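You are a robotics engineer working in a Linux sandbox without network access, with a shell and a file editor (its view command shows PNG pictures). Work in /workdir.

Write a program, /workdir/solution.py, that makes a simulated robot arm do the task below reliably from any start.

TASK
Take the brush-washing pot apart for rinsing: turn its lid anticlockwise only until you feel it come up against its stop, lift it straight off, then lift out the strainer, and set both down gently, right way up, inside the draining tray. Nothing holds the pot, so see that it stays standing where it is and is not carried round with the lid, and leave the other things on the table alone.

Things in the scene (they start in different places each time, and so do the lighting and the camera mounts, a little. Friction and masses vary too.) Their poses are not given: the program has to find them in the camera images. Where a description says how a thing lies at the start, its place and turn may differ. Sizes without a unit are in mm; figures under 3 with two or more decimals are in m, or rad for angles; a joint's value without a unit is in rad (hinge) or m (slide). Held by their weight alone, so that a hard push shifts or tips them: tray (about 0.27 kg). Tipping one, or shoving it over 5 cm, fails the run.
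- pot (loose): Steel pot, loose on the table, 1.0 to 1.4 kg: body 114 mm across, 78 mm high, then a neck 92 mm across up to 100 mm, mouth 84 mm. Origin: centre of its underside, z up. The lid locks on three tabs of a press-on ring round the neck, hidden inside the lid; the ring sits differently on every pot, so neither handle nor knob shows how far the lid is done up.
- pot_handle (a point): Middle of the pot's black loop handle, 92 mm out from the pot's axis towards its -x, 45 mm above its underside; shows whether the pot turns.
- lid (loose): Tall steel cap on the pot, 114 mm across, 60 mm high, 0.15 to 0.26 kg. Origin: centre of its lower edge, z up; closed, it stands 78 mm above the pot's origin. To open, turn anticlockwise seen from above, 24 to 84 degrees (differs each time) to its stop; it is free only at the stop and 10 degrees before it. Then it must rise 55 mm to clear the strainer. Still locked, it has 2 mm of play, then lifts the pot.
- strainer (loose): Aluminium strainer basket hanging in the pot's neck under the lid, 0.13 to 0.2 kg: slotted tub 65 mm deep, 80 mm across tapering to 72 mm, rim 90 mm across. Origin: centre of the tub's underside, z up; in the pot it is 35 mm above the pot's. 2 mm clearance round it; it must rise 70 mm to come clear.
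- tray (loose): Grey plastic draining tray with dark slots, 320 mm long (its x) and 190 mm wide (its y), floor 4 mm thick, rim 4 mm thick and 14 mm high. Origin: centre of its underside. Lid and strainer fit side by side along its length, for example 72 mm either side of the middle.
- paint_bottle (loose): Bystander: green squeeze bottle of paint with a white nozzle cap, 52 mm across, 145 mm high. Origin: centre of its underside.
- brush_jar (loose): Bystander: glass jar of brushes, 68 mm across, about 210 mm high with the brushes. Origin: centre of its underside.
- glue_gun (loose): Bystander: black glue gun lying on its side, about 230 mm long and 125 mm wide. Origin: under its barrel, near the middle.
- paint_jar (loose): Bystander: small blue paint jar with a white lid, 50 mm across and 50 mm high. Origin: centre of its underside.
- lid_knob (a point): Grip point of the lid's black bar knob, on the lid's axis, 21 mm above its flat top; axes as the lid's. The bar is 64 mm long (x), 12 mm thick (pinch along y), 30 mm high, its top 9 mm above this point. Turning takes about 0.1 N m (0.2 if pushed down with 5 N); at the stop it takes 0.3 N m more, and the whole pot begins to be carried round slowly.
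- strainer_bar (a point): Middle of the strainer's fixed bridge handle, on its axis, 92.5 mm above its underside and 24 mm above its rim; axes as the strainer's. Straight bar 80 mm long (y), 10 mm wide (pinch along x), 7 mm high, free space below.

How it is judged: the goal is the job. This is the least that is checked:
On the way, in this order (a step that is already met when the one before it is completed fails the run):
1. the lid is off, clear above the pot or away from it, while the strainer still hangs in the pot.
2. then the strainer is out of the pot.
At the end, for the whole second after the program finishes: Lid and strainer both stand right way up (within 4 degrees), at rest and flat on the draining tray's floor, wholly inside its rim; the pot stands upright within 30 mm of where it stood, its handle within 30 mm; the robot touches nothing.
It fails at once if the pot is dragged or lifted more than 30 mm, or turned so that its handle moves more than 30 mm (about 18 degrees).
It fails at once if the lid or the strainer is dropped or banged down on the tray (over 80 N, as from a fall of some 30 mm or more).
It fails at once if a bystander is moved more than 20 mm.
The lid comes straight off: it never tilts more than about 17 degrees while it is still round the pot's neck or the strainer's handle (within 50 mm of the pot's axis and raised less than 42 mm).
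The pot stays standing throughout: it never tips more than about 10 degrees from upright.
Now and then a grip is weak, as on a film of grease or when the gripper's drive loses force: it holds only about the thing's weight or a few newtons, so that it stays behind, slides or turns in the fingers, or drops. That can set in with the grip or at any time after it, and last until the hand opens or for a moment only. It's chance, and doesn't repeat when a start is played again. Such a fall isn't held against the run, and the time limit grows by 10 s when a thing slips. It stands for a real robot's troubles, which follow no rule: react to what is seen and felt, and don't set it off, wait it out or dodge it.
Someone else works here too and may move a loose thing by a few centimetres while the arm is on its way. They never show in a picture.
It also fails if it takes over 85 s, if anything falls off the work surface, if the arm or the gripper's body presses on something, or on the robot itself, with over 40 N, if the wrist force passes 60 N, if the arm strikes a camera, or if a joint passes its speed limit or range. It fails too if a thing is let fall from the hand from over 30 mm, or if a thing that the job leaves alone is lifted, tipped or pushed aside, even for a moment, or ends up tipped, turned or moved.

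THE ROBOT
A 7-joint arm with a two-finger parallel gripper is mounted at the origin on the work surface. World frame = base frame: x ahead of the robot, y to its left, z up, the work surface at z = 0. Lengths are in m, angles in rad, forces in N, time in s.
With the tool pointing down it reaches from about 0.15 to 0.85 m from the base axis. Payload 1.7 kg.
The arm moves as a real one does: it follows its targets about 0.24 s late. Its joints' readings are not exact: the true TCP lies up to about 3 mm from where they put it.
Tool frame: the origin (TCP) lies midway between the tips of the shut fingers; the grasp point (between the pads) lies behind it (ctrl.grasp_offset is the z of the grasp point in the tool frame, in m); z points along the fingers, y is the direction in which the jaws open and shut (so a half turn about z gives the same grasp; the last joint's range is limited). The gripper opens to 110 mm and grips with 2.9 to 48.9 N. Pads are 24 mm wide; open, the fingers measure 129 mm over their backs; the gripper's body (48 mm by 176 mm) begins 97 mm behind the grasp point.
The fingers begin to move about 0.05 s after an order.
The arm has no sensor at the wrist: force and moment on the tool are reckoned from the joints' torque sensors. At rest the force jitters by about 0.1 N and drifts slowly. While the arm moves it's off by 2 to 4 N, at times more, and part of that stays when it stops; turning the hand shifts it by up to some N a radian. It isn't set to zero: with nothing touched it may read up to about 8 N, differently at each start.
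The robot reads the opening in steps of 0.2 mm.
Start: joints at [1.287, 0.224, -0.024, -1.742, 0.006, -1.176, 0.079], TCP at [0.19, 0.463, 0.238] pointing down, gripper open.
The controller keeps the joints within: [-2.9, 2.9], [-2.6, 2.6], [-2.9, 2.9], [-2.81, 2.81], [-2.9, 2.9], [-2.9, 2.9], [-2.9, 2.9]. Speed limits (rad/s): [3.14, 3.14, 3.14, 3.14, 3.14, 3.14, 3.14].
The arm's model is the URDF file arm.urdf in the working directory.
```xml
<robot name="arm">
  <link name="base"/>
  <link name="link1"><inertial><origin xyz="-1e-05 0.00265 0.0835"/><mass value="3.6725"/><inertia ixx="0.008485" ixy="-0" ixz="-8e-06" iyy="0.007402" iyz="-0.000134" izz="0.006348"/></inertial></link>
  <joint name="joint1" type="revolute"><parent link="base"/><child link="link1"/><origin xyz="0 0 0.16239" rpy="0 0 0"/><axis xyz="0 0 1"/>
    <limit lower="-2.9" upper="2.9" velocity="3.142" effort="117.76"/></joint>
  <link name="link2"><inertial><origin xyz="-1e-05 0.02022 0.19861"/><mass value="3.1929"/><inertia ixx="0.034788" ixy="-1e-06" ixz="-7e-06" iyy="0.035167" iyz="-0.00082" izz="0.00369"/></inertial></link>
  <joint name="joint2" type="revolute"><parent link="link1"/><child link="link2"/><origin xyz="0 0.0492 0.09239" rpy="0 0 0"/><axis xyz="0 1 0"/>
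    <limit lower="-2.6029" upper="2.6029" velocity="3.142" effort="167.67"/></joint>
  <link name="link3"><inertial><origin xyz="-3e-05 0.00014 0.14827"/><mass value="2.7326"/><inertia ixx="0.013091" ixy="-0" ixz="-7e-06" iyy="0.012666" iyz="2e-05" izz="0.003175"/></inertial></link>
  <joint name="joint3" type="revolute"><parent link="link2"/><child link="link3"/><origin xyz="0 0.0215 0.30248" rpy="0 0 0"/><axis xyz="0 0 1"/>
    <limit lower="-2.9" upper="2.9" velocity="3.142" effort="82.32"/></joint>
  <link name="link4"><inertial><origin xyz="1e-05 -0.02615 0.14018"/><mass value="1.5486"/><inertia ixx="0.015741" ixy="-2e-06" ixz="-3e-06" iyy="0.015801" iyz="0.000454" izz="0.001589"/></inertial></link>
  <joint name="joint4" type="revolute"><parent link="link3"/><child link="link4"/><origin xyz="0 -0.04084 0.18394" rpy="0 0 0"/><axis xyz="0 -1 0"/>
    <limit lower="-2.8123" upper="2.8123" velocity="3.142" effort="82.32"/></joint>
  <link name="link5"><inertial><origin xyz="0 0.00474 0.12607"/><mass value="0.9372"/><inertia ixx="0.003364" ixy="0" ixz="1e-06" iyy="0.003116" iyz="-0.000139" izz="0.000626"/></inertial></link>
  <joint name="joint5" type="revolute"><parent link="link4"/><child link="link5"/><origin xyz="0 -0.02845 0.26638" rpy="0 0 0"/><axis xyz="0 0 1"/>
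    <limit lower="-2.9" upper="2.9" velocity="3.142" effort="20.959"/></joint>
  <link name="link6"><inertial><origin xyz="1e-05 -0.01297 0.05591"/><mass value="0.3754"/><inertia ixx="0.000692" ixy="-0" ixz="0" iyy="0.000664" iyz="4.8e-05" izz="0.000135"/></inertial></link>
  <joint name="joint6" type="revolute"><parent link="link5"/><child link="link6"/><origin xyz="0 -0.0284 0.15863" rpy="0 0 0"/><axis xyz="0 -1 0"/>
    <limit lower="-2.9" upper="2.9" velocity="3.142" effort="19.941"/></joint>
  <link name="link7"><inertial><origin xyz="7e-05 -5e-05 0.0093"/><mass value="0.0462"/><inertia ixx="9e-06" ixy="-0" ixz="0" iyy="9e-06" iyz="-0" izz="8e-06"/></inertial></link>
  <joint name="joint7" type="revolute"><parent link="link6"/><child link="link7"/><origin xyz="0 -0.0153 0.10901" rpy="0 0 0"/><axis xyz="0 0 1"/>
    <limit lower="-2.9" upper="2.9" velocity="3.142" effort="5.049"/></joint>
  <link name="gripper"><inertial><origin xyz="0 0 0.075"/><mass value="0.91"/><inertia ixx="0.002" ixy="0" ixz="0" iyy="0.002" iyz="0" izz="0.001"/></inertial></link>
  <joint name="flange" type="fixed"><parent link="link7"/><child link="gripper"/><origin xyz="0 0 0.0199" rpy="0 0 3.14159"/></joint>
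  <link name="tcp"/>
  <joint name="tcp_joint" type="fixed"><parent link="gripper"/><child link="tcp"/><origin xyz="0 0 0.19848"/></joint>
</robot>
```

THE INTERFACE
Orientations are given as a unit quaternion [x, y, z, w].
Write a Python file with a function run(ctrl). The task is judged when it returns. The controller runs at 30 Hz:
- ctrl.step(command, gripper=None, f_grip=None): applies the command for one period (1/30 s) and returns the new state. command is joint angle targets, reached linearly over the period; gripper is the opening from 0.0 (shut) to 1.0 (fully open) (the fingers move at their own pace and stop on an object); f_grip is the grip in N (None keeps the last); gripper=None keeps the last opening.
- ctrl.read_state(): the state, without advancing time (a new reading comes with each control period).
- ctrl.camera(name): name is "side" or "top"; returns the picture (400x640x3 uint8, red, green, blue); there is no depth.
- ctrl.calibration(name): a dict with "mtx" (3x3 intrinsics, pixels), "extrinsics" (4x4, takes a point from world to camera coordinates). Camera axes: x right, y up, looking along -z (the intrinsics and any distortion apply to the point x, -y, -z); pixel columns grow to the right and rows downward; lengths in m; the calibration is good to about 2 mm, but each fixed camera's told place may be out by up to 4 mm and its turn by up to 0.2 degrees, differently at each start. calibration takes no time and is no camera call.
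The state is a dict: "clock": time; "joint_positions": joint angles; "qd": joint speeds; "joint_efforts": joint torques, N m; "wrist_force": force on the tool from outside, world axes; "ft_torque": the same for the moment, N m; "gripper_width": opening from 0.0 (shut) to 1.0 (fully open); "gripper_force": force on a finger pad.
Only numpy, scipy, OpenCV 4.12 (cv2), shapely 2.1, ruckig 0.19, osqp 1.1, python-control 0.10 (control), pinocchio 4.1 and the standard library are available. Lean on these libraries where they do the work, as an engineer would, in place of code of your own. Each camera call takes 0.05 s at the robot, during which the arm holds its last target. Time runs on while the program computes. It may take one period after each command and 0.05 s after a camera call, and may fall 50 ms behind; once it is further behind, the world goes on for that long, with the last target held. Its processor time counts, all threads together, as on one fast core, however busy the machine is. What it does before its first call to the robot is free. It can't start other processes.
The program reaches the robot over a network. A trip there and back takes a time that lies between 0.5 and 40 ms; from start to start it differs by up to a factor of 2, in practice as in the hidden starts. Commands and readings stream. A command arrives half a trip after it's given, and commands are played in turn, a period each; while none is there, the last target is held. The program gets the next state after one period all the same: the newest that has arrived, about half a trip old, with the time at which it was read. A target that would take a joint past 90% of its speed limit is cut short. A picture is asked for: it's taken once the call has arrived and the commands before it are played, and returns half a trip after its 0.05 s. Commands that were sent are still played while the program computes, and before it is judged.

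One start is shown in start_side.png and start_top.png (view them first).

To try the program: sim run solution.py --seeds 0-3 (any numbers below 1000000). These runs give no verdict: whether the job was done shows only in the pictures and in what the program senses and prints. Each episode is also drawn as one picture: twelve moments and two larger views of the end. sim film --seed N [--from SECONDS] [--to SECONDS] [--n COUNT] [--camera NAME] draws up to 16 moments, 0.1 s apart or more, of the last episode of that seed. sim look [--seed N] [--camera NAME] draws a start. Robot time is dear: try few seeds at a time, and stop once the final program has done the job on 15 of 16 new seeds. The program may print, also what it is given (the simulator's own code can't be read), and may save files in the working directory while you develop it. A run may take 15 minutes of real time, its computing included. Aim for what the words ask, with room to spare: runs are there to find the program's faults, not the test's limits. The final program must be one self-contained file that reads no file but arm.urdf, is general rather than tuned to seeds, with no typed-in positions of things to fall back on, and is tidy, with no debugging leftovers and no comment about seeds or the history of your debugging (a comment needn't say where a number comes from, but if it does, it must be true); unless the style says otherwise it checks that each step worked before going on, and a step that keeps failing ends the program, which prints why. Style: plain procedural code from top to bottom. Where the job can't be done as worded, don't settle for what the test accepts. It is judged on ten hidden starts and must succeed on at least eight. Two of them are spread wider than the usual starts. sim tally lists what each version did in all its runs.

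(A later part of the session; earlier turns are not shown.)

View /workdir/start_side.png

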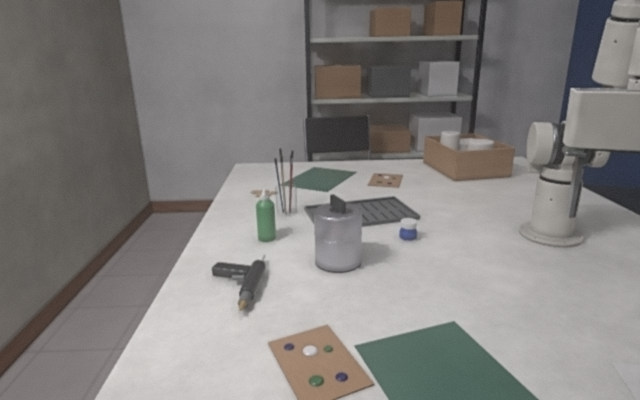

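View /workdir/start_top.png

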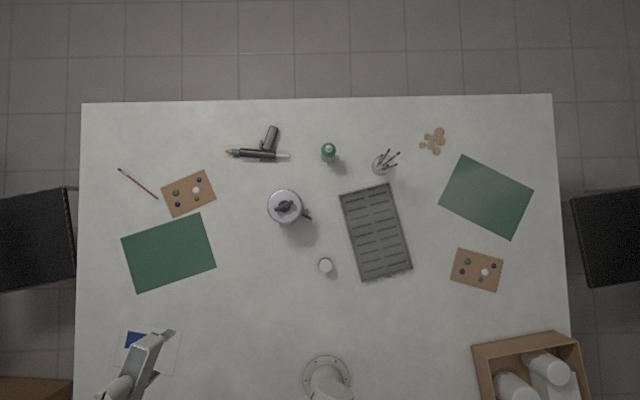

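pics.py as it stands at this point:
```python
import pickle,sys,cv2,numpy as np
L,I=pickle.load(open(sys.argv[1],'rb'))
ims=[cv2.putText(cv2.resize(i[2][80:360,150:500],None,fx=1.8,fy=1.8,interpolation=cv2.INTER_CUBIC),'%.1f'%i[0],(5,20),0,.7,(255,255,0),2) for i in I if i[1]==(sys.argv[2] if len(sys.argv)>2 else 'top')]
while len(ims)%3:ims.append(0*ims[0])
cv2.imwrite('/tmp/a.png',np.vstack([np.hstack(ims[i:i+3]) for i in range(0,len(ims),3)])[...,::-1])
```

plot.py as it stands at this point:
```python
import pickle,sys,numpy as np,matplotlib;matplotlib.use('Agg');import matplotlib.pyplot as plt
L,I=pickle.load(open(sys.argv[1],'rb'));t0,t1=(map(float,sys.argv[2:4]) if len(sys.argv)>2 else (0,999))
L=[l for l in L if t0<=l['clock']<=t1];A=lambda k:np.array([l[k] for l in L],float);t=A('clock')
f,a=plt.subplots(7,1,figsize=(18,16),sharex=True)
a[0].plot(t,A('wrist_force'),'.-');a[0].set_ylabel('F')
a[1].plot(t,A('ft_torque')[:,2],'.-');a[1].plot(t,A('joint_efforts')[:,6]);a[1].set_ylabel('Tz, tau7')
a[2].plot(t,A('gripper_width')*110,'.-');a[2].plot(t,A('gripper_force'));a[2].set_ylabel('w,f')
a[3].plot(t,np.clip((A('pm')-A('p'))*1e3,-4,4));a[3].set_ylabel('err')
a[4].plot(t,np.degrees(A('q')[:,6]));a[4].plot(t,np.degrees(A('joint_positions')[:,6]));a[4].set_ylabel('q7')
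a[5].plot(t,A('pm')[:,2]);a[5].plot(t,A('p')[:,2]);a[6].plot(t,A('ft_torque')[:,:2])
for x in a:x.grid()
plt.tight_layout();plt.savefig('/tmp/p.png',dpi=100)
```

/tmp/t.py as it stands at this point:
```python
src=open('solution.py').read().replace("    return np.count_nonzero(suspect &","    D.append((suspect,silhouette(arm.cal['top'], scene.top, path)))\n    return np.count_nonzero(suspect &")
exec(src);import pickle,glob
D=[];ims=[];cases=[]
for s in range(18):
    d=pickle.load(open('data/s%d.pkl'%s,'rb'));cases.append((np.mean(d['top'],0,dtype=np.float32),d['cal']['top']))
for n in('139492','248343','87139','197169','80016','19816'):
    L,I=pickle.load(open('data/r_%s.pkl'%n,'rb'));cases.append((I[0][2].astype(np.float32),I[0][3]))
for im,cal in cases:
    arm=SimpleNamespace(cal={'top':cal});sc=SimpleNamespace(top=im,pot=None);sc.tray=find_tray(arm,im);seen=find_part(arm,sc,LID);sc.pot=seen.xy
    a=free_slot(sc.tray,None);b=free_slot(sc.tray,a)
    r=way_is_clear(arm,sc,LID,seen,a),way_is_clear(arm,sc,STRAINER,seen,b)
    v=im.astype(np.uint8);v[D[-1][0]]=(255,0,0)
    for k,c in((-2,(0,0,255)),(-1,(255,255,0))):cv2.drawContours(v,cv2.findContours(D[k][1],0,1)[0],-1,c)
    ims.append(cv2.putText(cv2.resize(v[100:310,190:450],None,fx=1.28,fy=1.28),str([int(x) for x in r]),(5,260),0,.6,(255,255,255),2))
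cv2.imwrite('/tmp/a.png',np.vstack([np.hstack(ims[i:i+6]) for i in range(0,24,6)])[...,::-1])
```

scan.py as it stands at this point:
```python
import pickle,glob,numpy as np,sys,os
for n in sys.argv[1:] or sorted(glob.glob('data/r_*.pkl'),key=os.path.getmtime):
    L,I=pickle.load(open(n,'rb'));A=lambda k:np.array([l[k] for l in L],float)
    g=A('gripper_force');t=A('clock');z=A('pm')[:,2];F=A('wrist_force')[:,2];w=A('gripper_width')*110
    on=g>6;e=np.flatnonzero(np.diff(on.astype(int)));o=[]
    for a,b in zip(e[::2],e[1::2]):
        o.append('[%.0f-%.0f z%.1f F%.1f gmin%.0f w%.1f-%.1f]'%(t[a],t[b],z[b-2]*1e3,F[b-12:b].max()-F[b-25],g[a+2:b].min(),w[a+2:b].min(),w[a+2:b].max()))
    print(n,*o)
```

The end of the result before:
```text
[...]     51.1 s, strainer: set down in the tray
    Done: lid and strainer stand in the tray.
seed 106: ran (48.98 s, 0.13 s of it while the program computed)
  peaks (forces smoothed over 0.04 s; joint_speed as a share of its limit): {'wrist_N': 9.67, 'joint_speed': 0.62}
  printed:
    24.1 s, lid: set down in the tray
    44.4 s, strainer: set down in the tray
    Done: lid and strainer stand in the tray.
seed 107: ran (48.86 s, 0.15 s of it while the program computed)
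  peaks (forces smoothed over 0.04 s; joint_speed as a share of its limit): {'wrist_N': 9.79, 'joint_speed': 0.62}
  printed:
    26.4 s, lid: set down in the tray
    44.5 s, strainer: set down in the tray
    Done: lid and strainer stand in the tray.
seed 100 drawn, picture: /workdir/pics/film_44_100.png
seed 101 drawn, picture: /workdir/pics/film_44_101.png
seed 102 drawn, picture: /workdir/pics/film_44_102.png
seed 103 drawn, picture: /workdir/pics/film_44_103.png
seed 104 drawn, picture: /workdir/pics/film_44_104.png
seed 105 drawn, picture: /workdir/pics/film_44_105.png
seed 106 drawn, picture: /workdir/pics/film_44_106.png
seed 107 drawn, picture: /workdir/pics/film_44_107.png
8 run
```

```bash
cd /workdir; sim run dev.py --seeds 100-101 > /tmp/o.txt; cat /tmp/o.txt; F=$(grep -o 'data/r_[0-9]*.pkl' /tmp/o.txt); set -- $F; python pics.py $1; python plot.py $2 9 32
```

View /tmp/p.png

View /tmp/a.png

View /workdir/pics/film_44_101.png

```text
seed 100: ran (50.55 s, 0.2 s of it while the program computed)
  peaks (forces smoothed over 0.04 s; joint_speed as a share of its limit): {'wrist_N': 9.57, 'joint_speed': 0.62}
  printed:
       0.0 tray 0.0 [ 0.52  -0.288  0.2  ] 0.90
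       0.0 lid 0.078 [0.589 0.283 0.973] 0.70
       moved? 0.97 max 0.97 [0 0]
       moved? 0.97 max 0.97 [0 0]
       centred by [4.3 6.3]
       centred by [-2.   1.3]
       16.3 turned 32.5 dip 0.034 dT -0.40
       moved? 0.77 max 0.77 [0 0]
       moved? 0.56 max 0.56 [0 0]
    25.4 s, lid: set down in the tray
       28.2 tray 0.0 [ 0.52  -0.287  0.202] 0.92
       28.2 lid 0.078 [0.564 0.282 1.35 ] 0.09
       28.2 lid 0.004 [ 0.447 -0.299  0.272] 0.52
       28.2 lid 0.0 [ 0.447 -0.3    0.284] 0.51
    28.2 s, lid: not to be seen standing upright
       28.9 tray 0.0 [ 0.521 -0.287  0.2  ] 0.92
       28.9 lid 0.078 [0.564 0.282 1.35 ] 0.07
       28.9 lid 0.004 [ 0.448 -0.299  0.244] 0.56
       28.9 lid 0.0 [ 0.447 -0.301  0.244] 0.56
       28.9 strainer 0.035 [0.587 0.282 1.739] 0.72
       28.9 strainer 0.004 [ 0.452 -0.303  2.5  ] 0.07
       28.9 strainer 0.0 [0.588 0.291 1.73 ] 0.83
       moved? 0.96 max 0.96 [0 0]
       moved? 0.96 max 0.96 [0 0]
       centred by [0.5 0.1]
       moved? 0.43 max 0.43 [0 0]
       moved? 0.38 max 0.38 [0 0]
    44.8 s, strainer: set down in the tray
       48.2 tray 0.0 [ 0.521 -0.287  0.202] 0.93
       48.2 lid 0.078 [0.596 0.296 3.088] 0.06
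       48.2 lid 0.004 [ 0.447 -0.299  0.27 ] 0.52
       48.2 lid 0.0 [ 0.446 -0.3    0.273] 0.53
    48.2 s, lid: not to be seen standing upright
       48.9 tray 0.0 [ 0.52  -0.287  0.202] 0.92
       48.9 lid 0.078 [ 0.595  0.296 -0.038] 0.08
       48.9 lid 0.004 [ 0.447 -0.299  0.219] 0.58
       48.9 lid 0.0 [ 0.447 -0.3    0.22 ] 0.58
       48.9 strainer 0.035 [ 0.576  0.235 -0.002] 0.18
       48.9 strainer 0.004 [ 0.59  -0.27   0.157] 0.83
       48.9 strainer 0.0 [ 0.591 -0.27   0.23 ] 0.84
    Done: lid and strainer stand in the tray.
    data/r_116757.pkl [0.0023 0.0076]
seed 101: ran (69.98 s, 0.21 s of it while the program computed)
  peaks (forces smoothed over 0.04 s; joint_speed as a share of its limit): {'wrist_N': 17.34, 'joint_speed': 0.73}
  printed:
       0.0 tray 0.0 [ 0.448 -0.252  3.16 ] 0.90
       0.0 lid 0.078 [0.554 0.108 0.979] 0.93
       moved? 0.98 max 0.98 [0 0]
       moved? 0.94 max 0.94 [0 0]
       centred by [0. 0.]
       centred by [ 0.9 -0.6]
       13.6 turned 22.5 dip -0.001 dT -0.11
       14.9 HEAVY
       17.8 turned 28.5 dip -0.002 dT -0.17
       19.2 HEAVY
       20.8 turned 10.0 dip -0.001 dT -0.32
       25.3 HEAVY
       28.1 turned 28.0 dip -0.004 dT -0.26
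       29.8 HEAVY
    29.8 s, lid: it does not come free
       32.3 tray 0.0 [ 0.448 -0.252  3.16 ] 0.90
       32.3 lid 0.078 [0.575 0.128 2.657] 0.84
       32.3 lid 0.004 [ 0.316 -0.177  1.166] 0.09
       32.3 lid 0.0 [0.578 0.139 2.634] 0.84
       moved? 0.95 max 0.95 [0 0]
       moved? 0.94 max 0.94 [0 0]
       centred by [-0.5 -0.9]
       moved? 0.68 max 0.68 [0 0]
       moved? 0.48 max 0.48 [0 0]
    47.6 s, lid: set down in the tray
       50.2 tray 0.0 [ 0.448 -0.252  0.02 ] 0.90
       50.2 lid 0.078 [0.613 0.119 1.548] 0.24
       50.2 lid 0.004 [ 0.375 -0.252  0.081] 0.99
       50.2 lid 0.0 [ 0.375 -0.253  0.08 ] 0.99
       50.2 strainer 0.035 [0.574 0.125 1.632] 0.89
       50.2 strainer 0.004 [ 0.4   -0.186  0.868] 0.27
       50.2 strainer 0.0 [0.575 0.13  1.616] 0.93
       moved? 0.97 max 0.97 [0 0]
       moved? 0.97 max 0.97 [0 0]
       centred by [0.9 0.1]
       moved? 0.52 max 0.52 [0 0]
       moved? 0.34 max 0.34 [0 0]
    65.7 s, strainer: set down in the tray
       68.3 tray 0.0 [ 0.448 -0.252  0.02 ] 0.90
       68.3 lid 0.078 [0.601 0.101 0.644] 0.09
       68.3 lid 0.004 [ 0.376 -0.252  0.077] 0.99
       68.3 lid 0.0 [ 0.375 -0.253  0.073] 0.99
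       68.3 strainer 0.035 [0.54  0.084 2.584] 0.19
       68.3 strainer 0.004 [ 0.515 -0.252  0.002] 0.74
       68.3 strainer 0.0 [ 0.515 -0.253  0.002] 0.75
    Done: lid and strainer stand in the tray.
    data/r_54304.pkl [ 0.0009 -0.0006]
seed 100 drawn, picture: /workdir/pics/film_46_100.png
seed 101 drawn, picture: /workdir/pics/film_46_101.png
2 run
```

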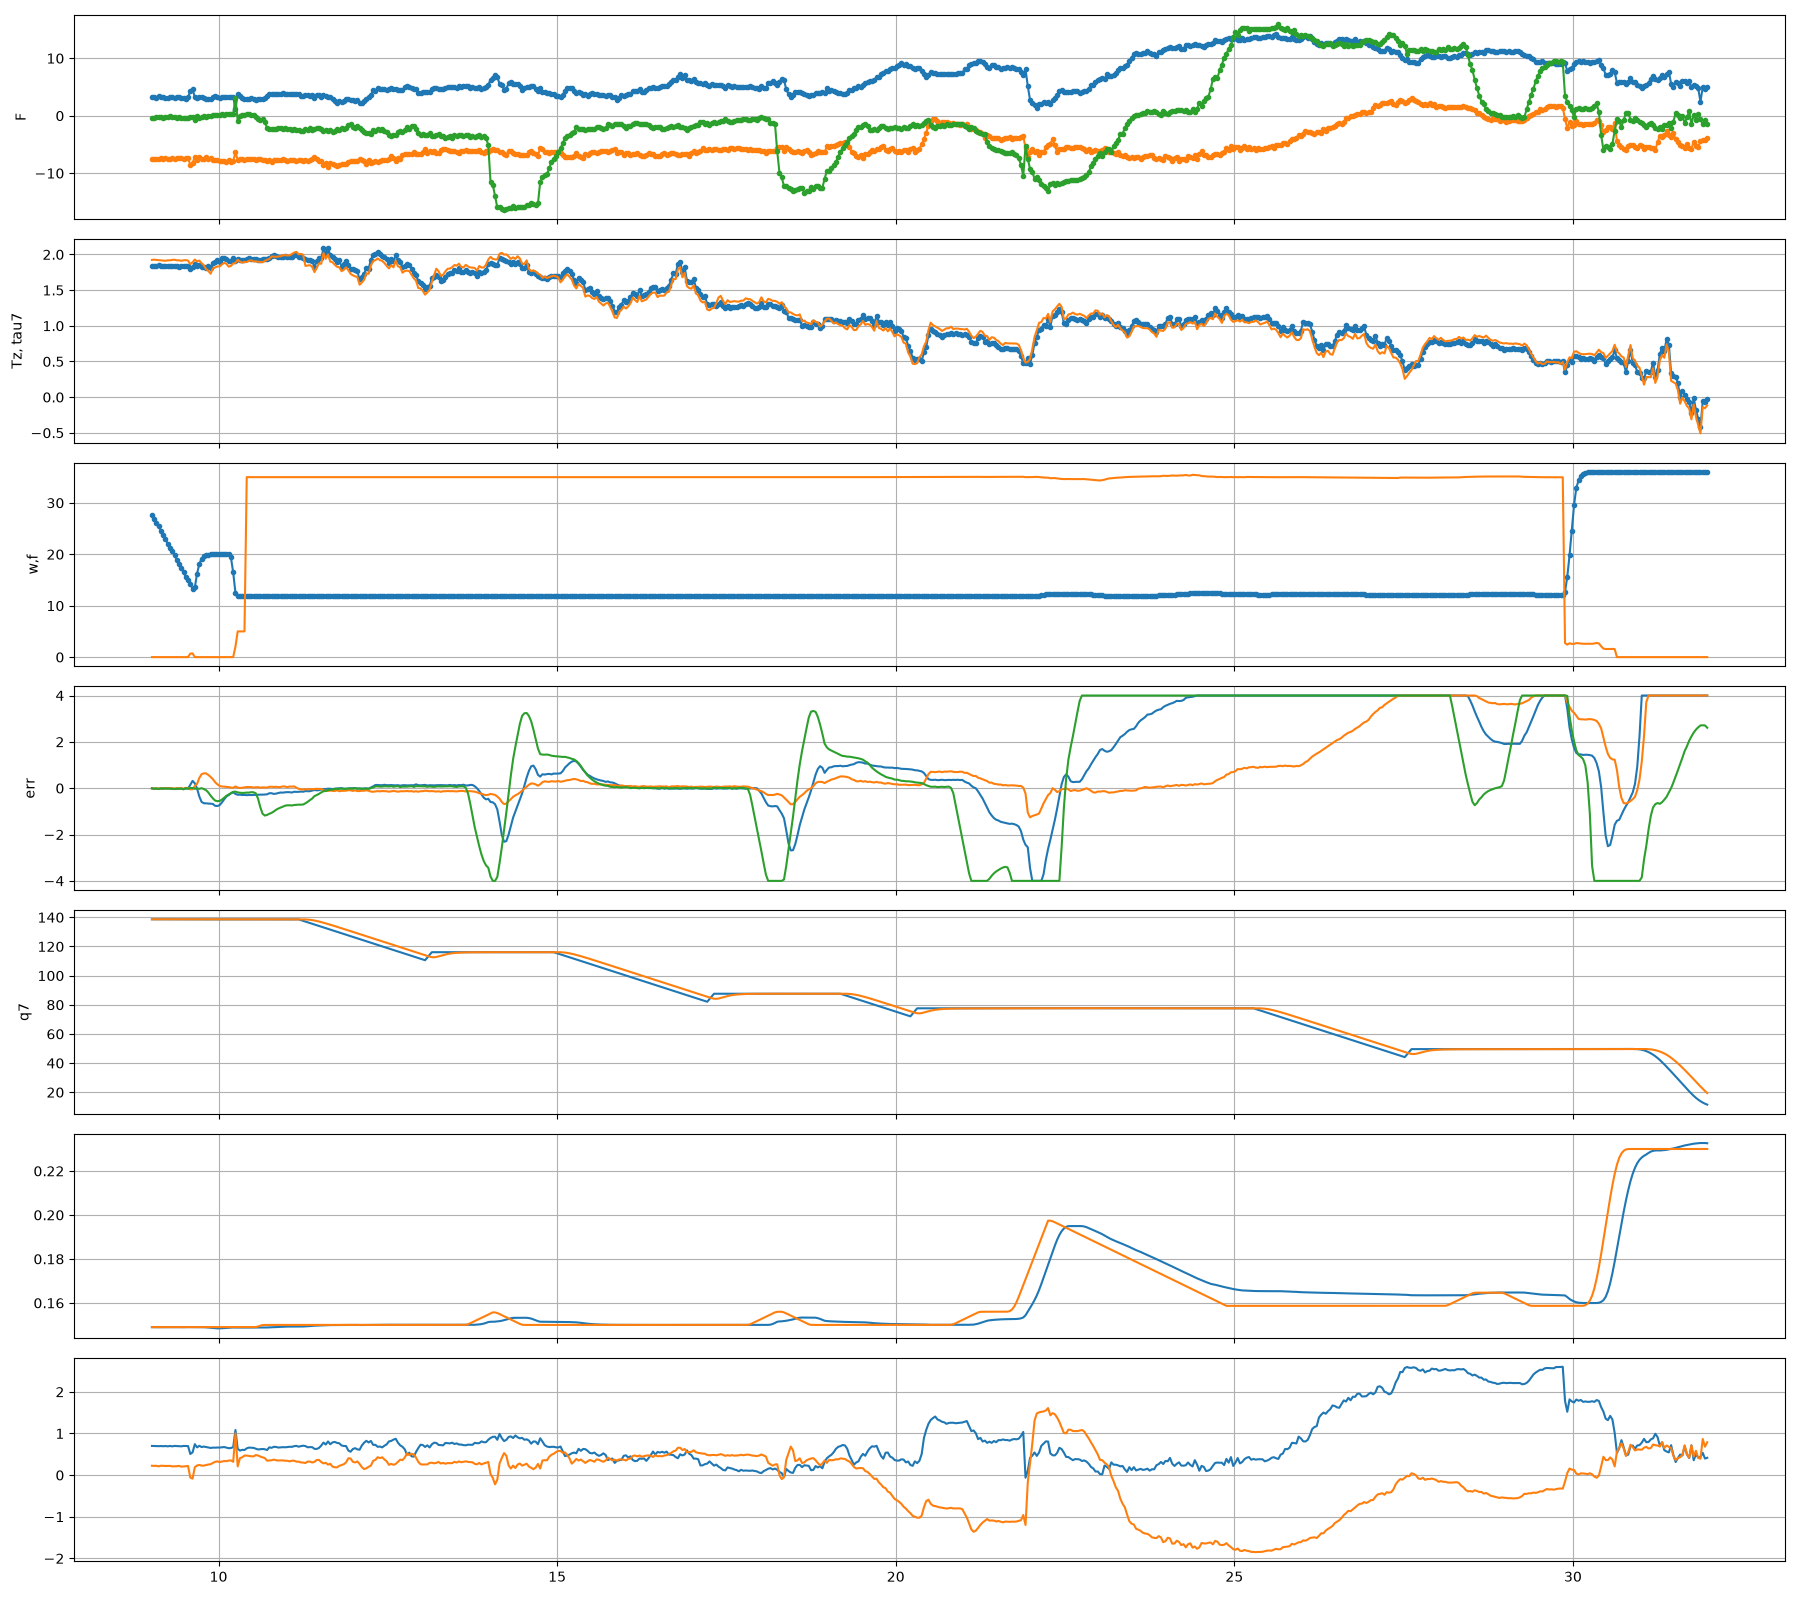

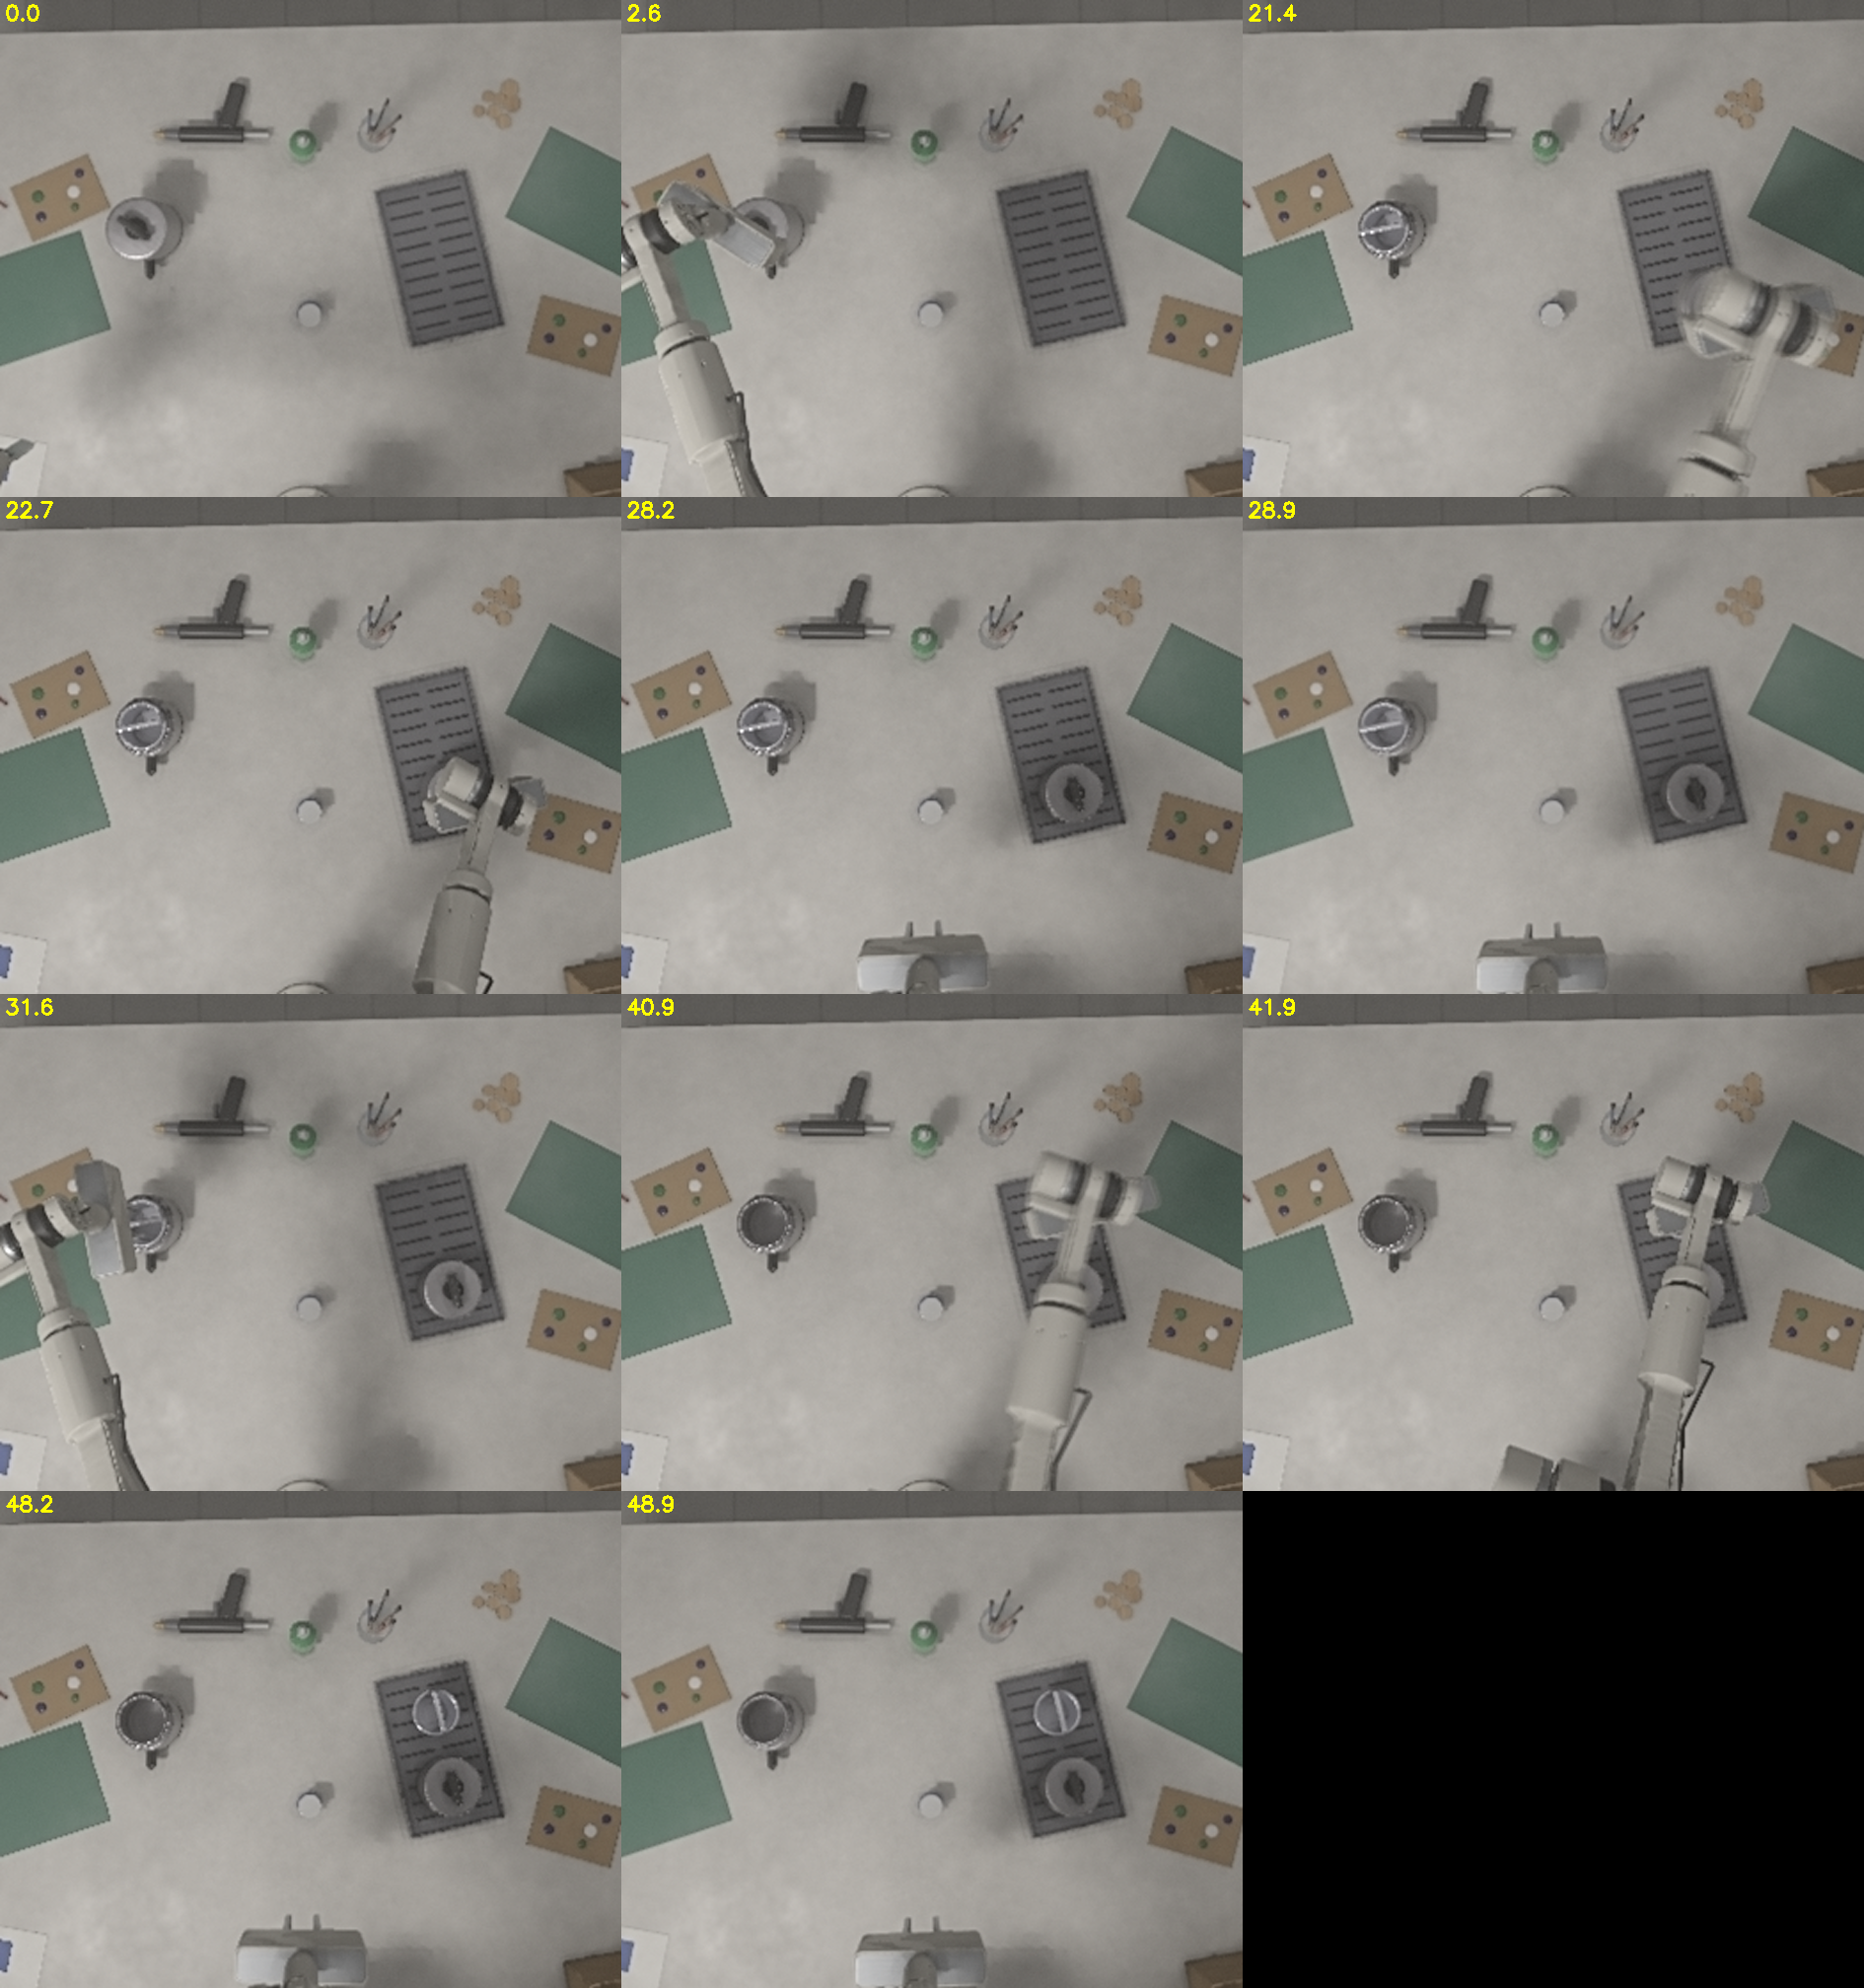

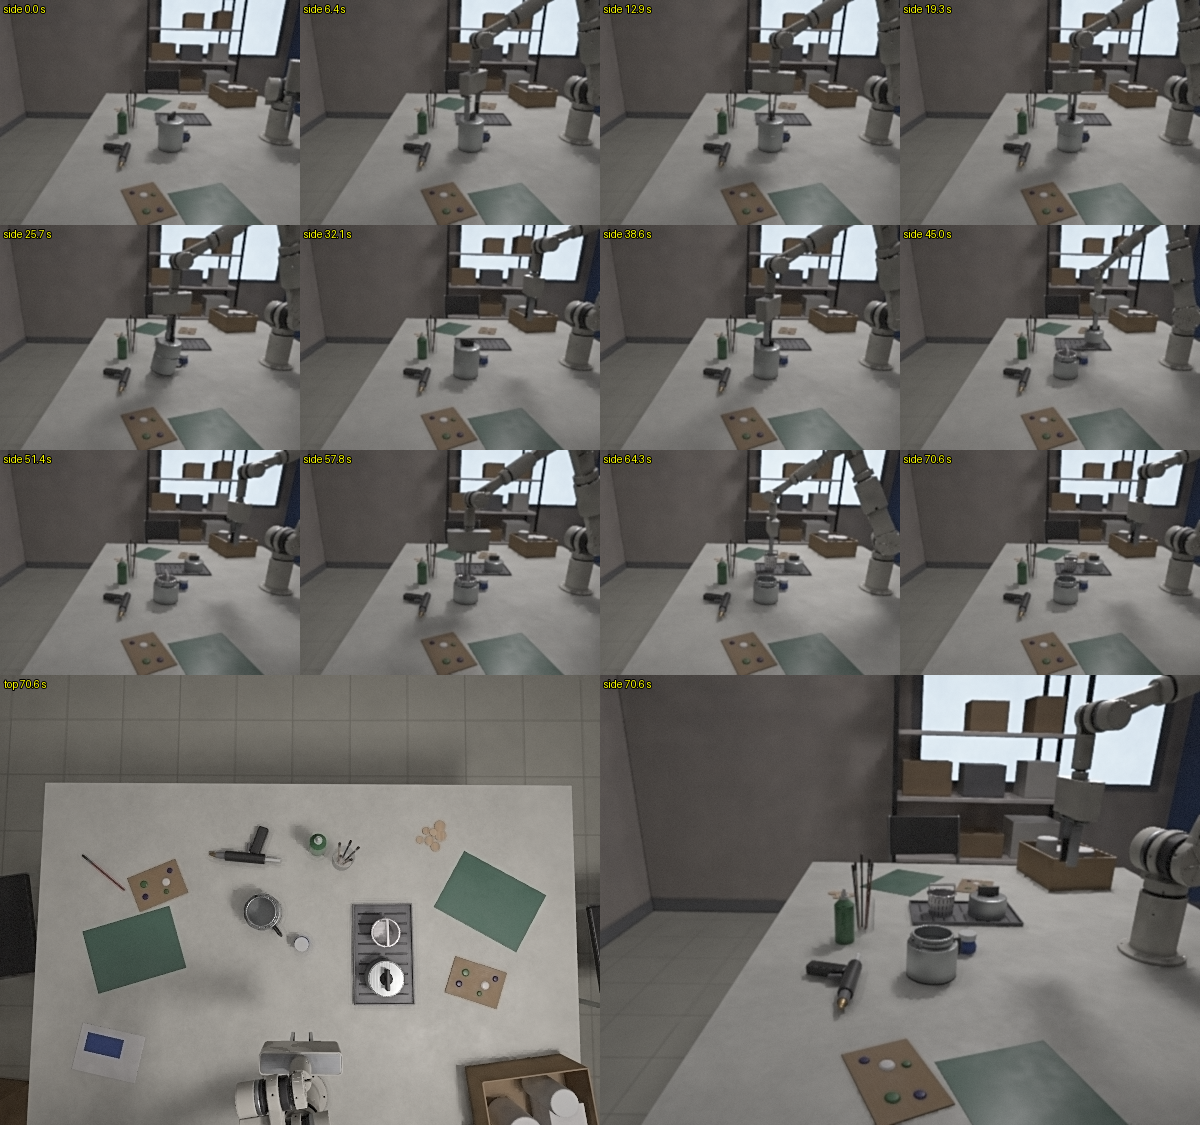

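```bash
cd /workdir; cat > /tmp/t.py <<'E'
exec(open('/tmp/ev.py').read());import glob
C=[c for c in C if c[0]=='lid'][12:]
for n in glob.glob('data/r_*.pkl'):
    L,I=pickle.load(open(n,'rb'));T=[i for i in I if i[1]=='top']
    C.append(('lid',T[0][2],T[0][3],match(brightness(T[0][2]),T[0][3],LID,.078,*WORKSPACE)[0][:2],.078))
L,I=pickle.load(open('data/r_116757.pkl','rb'));T=[i for i in I if i[1]=='top']
C+=[('lid',T[0][2],T[0][3],(.589,.283),.078),('lid',T[4][2],T[0][3],(.447,-.299),.004)]
for con in(.35,.2):ev('lid',V(LID,contrast=con))
# add the lid's flat top being evenly lighter than the knob, more finely split
for con in(.35,.2):ev('lid',V(LID,contrast=con,fine=LID.fine+np.split(ring(.013,.034,.06,24)[[3,4,5,6,7,8,9,15,16,17,18,19,20,21]],2)+np.split(ring(.013,.050,.06),8)))
E
OMP_NUM_THREADS=1 python /tmp/t.py
```

```text
 true [0.92 0.93 0.93 0.85 0.97 0.94 0.88 0.94 0.89 0.79 0.96 0.88 0.71 0.82
 0.94 0.92 0.94 0.86 0.99 0.83 0.95 0.79 0.89 0.94 0.99 0.96 0.93 0.88
 0.7  0.94 0.77 0.88 0.76 0.93 0.7  0.52] 
 false [0.53 0.54 0.45 0.63 0.54 0.58 0.55 0.44 0.27 0.57 0.57 0.6  0.51 0.52
 0.51 0.55 0.7  0.6  0.57 0.36 0.48 0.57 0.48 0.55 0.6  0.47 0.56 0.5
 0.4  0.6  0.39 0.53 0.49 0.43 0.4  0.42] gap 0.11
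 true [0.99 0.99 0.99 0.97 1.   1.   0.98 0.99 0.99 0.95 1.   0.98 0.9  0.97
 0.99 0.99 0.99 0.98 1.   0.96 1.   0.95 0.98 0.99 1.   1.   0.99 0.98
 0.9  1.   0.94 0.98 0.94 0.99 0.9  0.75] 
 false [0.55 0.58 0.49 0.67 0.54 0.71 0.53 0.55 0.63 0.76 0.6  0.55 0.51 0.7
 0.71 0.49 0.91 0.72 0.57 0.54 0.59 0.76 0.62 0.74 0.6  0.55 0.51 0.51
 0.46 0.71 0.61 0.52 0.62 0.44 0.46 0.55] gap 0.09
 true [0.92 0.93 0.93 0.85 0.97 0.93 0.88 0.94 0.89 0.79 0.95 0.88 0.69 0.82
 0.94 0.92 0.94 0.81 0.99 0.83 0.95 0.79 0.88 0.94 0.99 0.95 0.91 0.88
 0.68 0.93 0.79 0.87 0.75 0.93 0.68 0.54] 
 false [0.45 0.22 0.28 0.43 0.25 0.45 0.24 0.27 0.21 0.51 0.12 0.15 0.23 0.18
 0.14 0.24 0.35 0.4  0.27 0.19 0.28 0.5  0.2  0.49 0.26 0.41 0.21 0.27
 0.22 0.4  0.29 0.25 0.24 0.18 0.22 0.32] gap 0.22
 true [0.99 0.99 0.99 0.98 1.   0.99 0.98 0.99 0.99 0.95 1.   0.98 0.89 0.97
 0.99 0.99 0.99 0.96 1.   0.96 1.   0.95 0.98 0.99 1.   1.   0.99 0.98
 0.9  0.99 0.94 0.98 0.94 0.99 0.9  0.77] 
 false [0.56 0.5  0.43 0.55 0.52 0.48 0.46 0.42 0.46 0.68 0.62 0.4  0.37 0.39
 0.3  0.45 0.89 0.43 0.42 0.27 0.41 0.69 0.32 0.75 0.42 0.49 0.39 0.51
 0.41 0.4  0.6  0.58 0.43 0.37 0.41 0.51] gap 0.1
```

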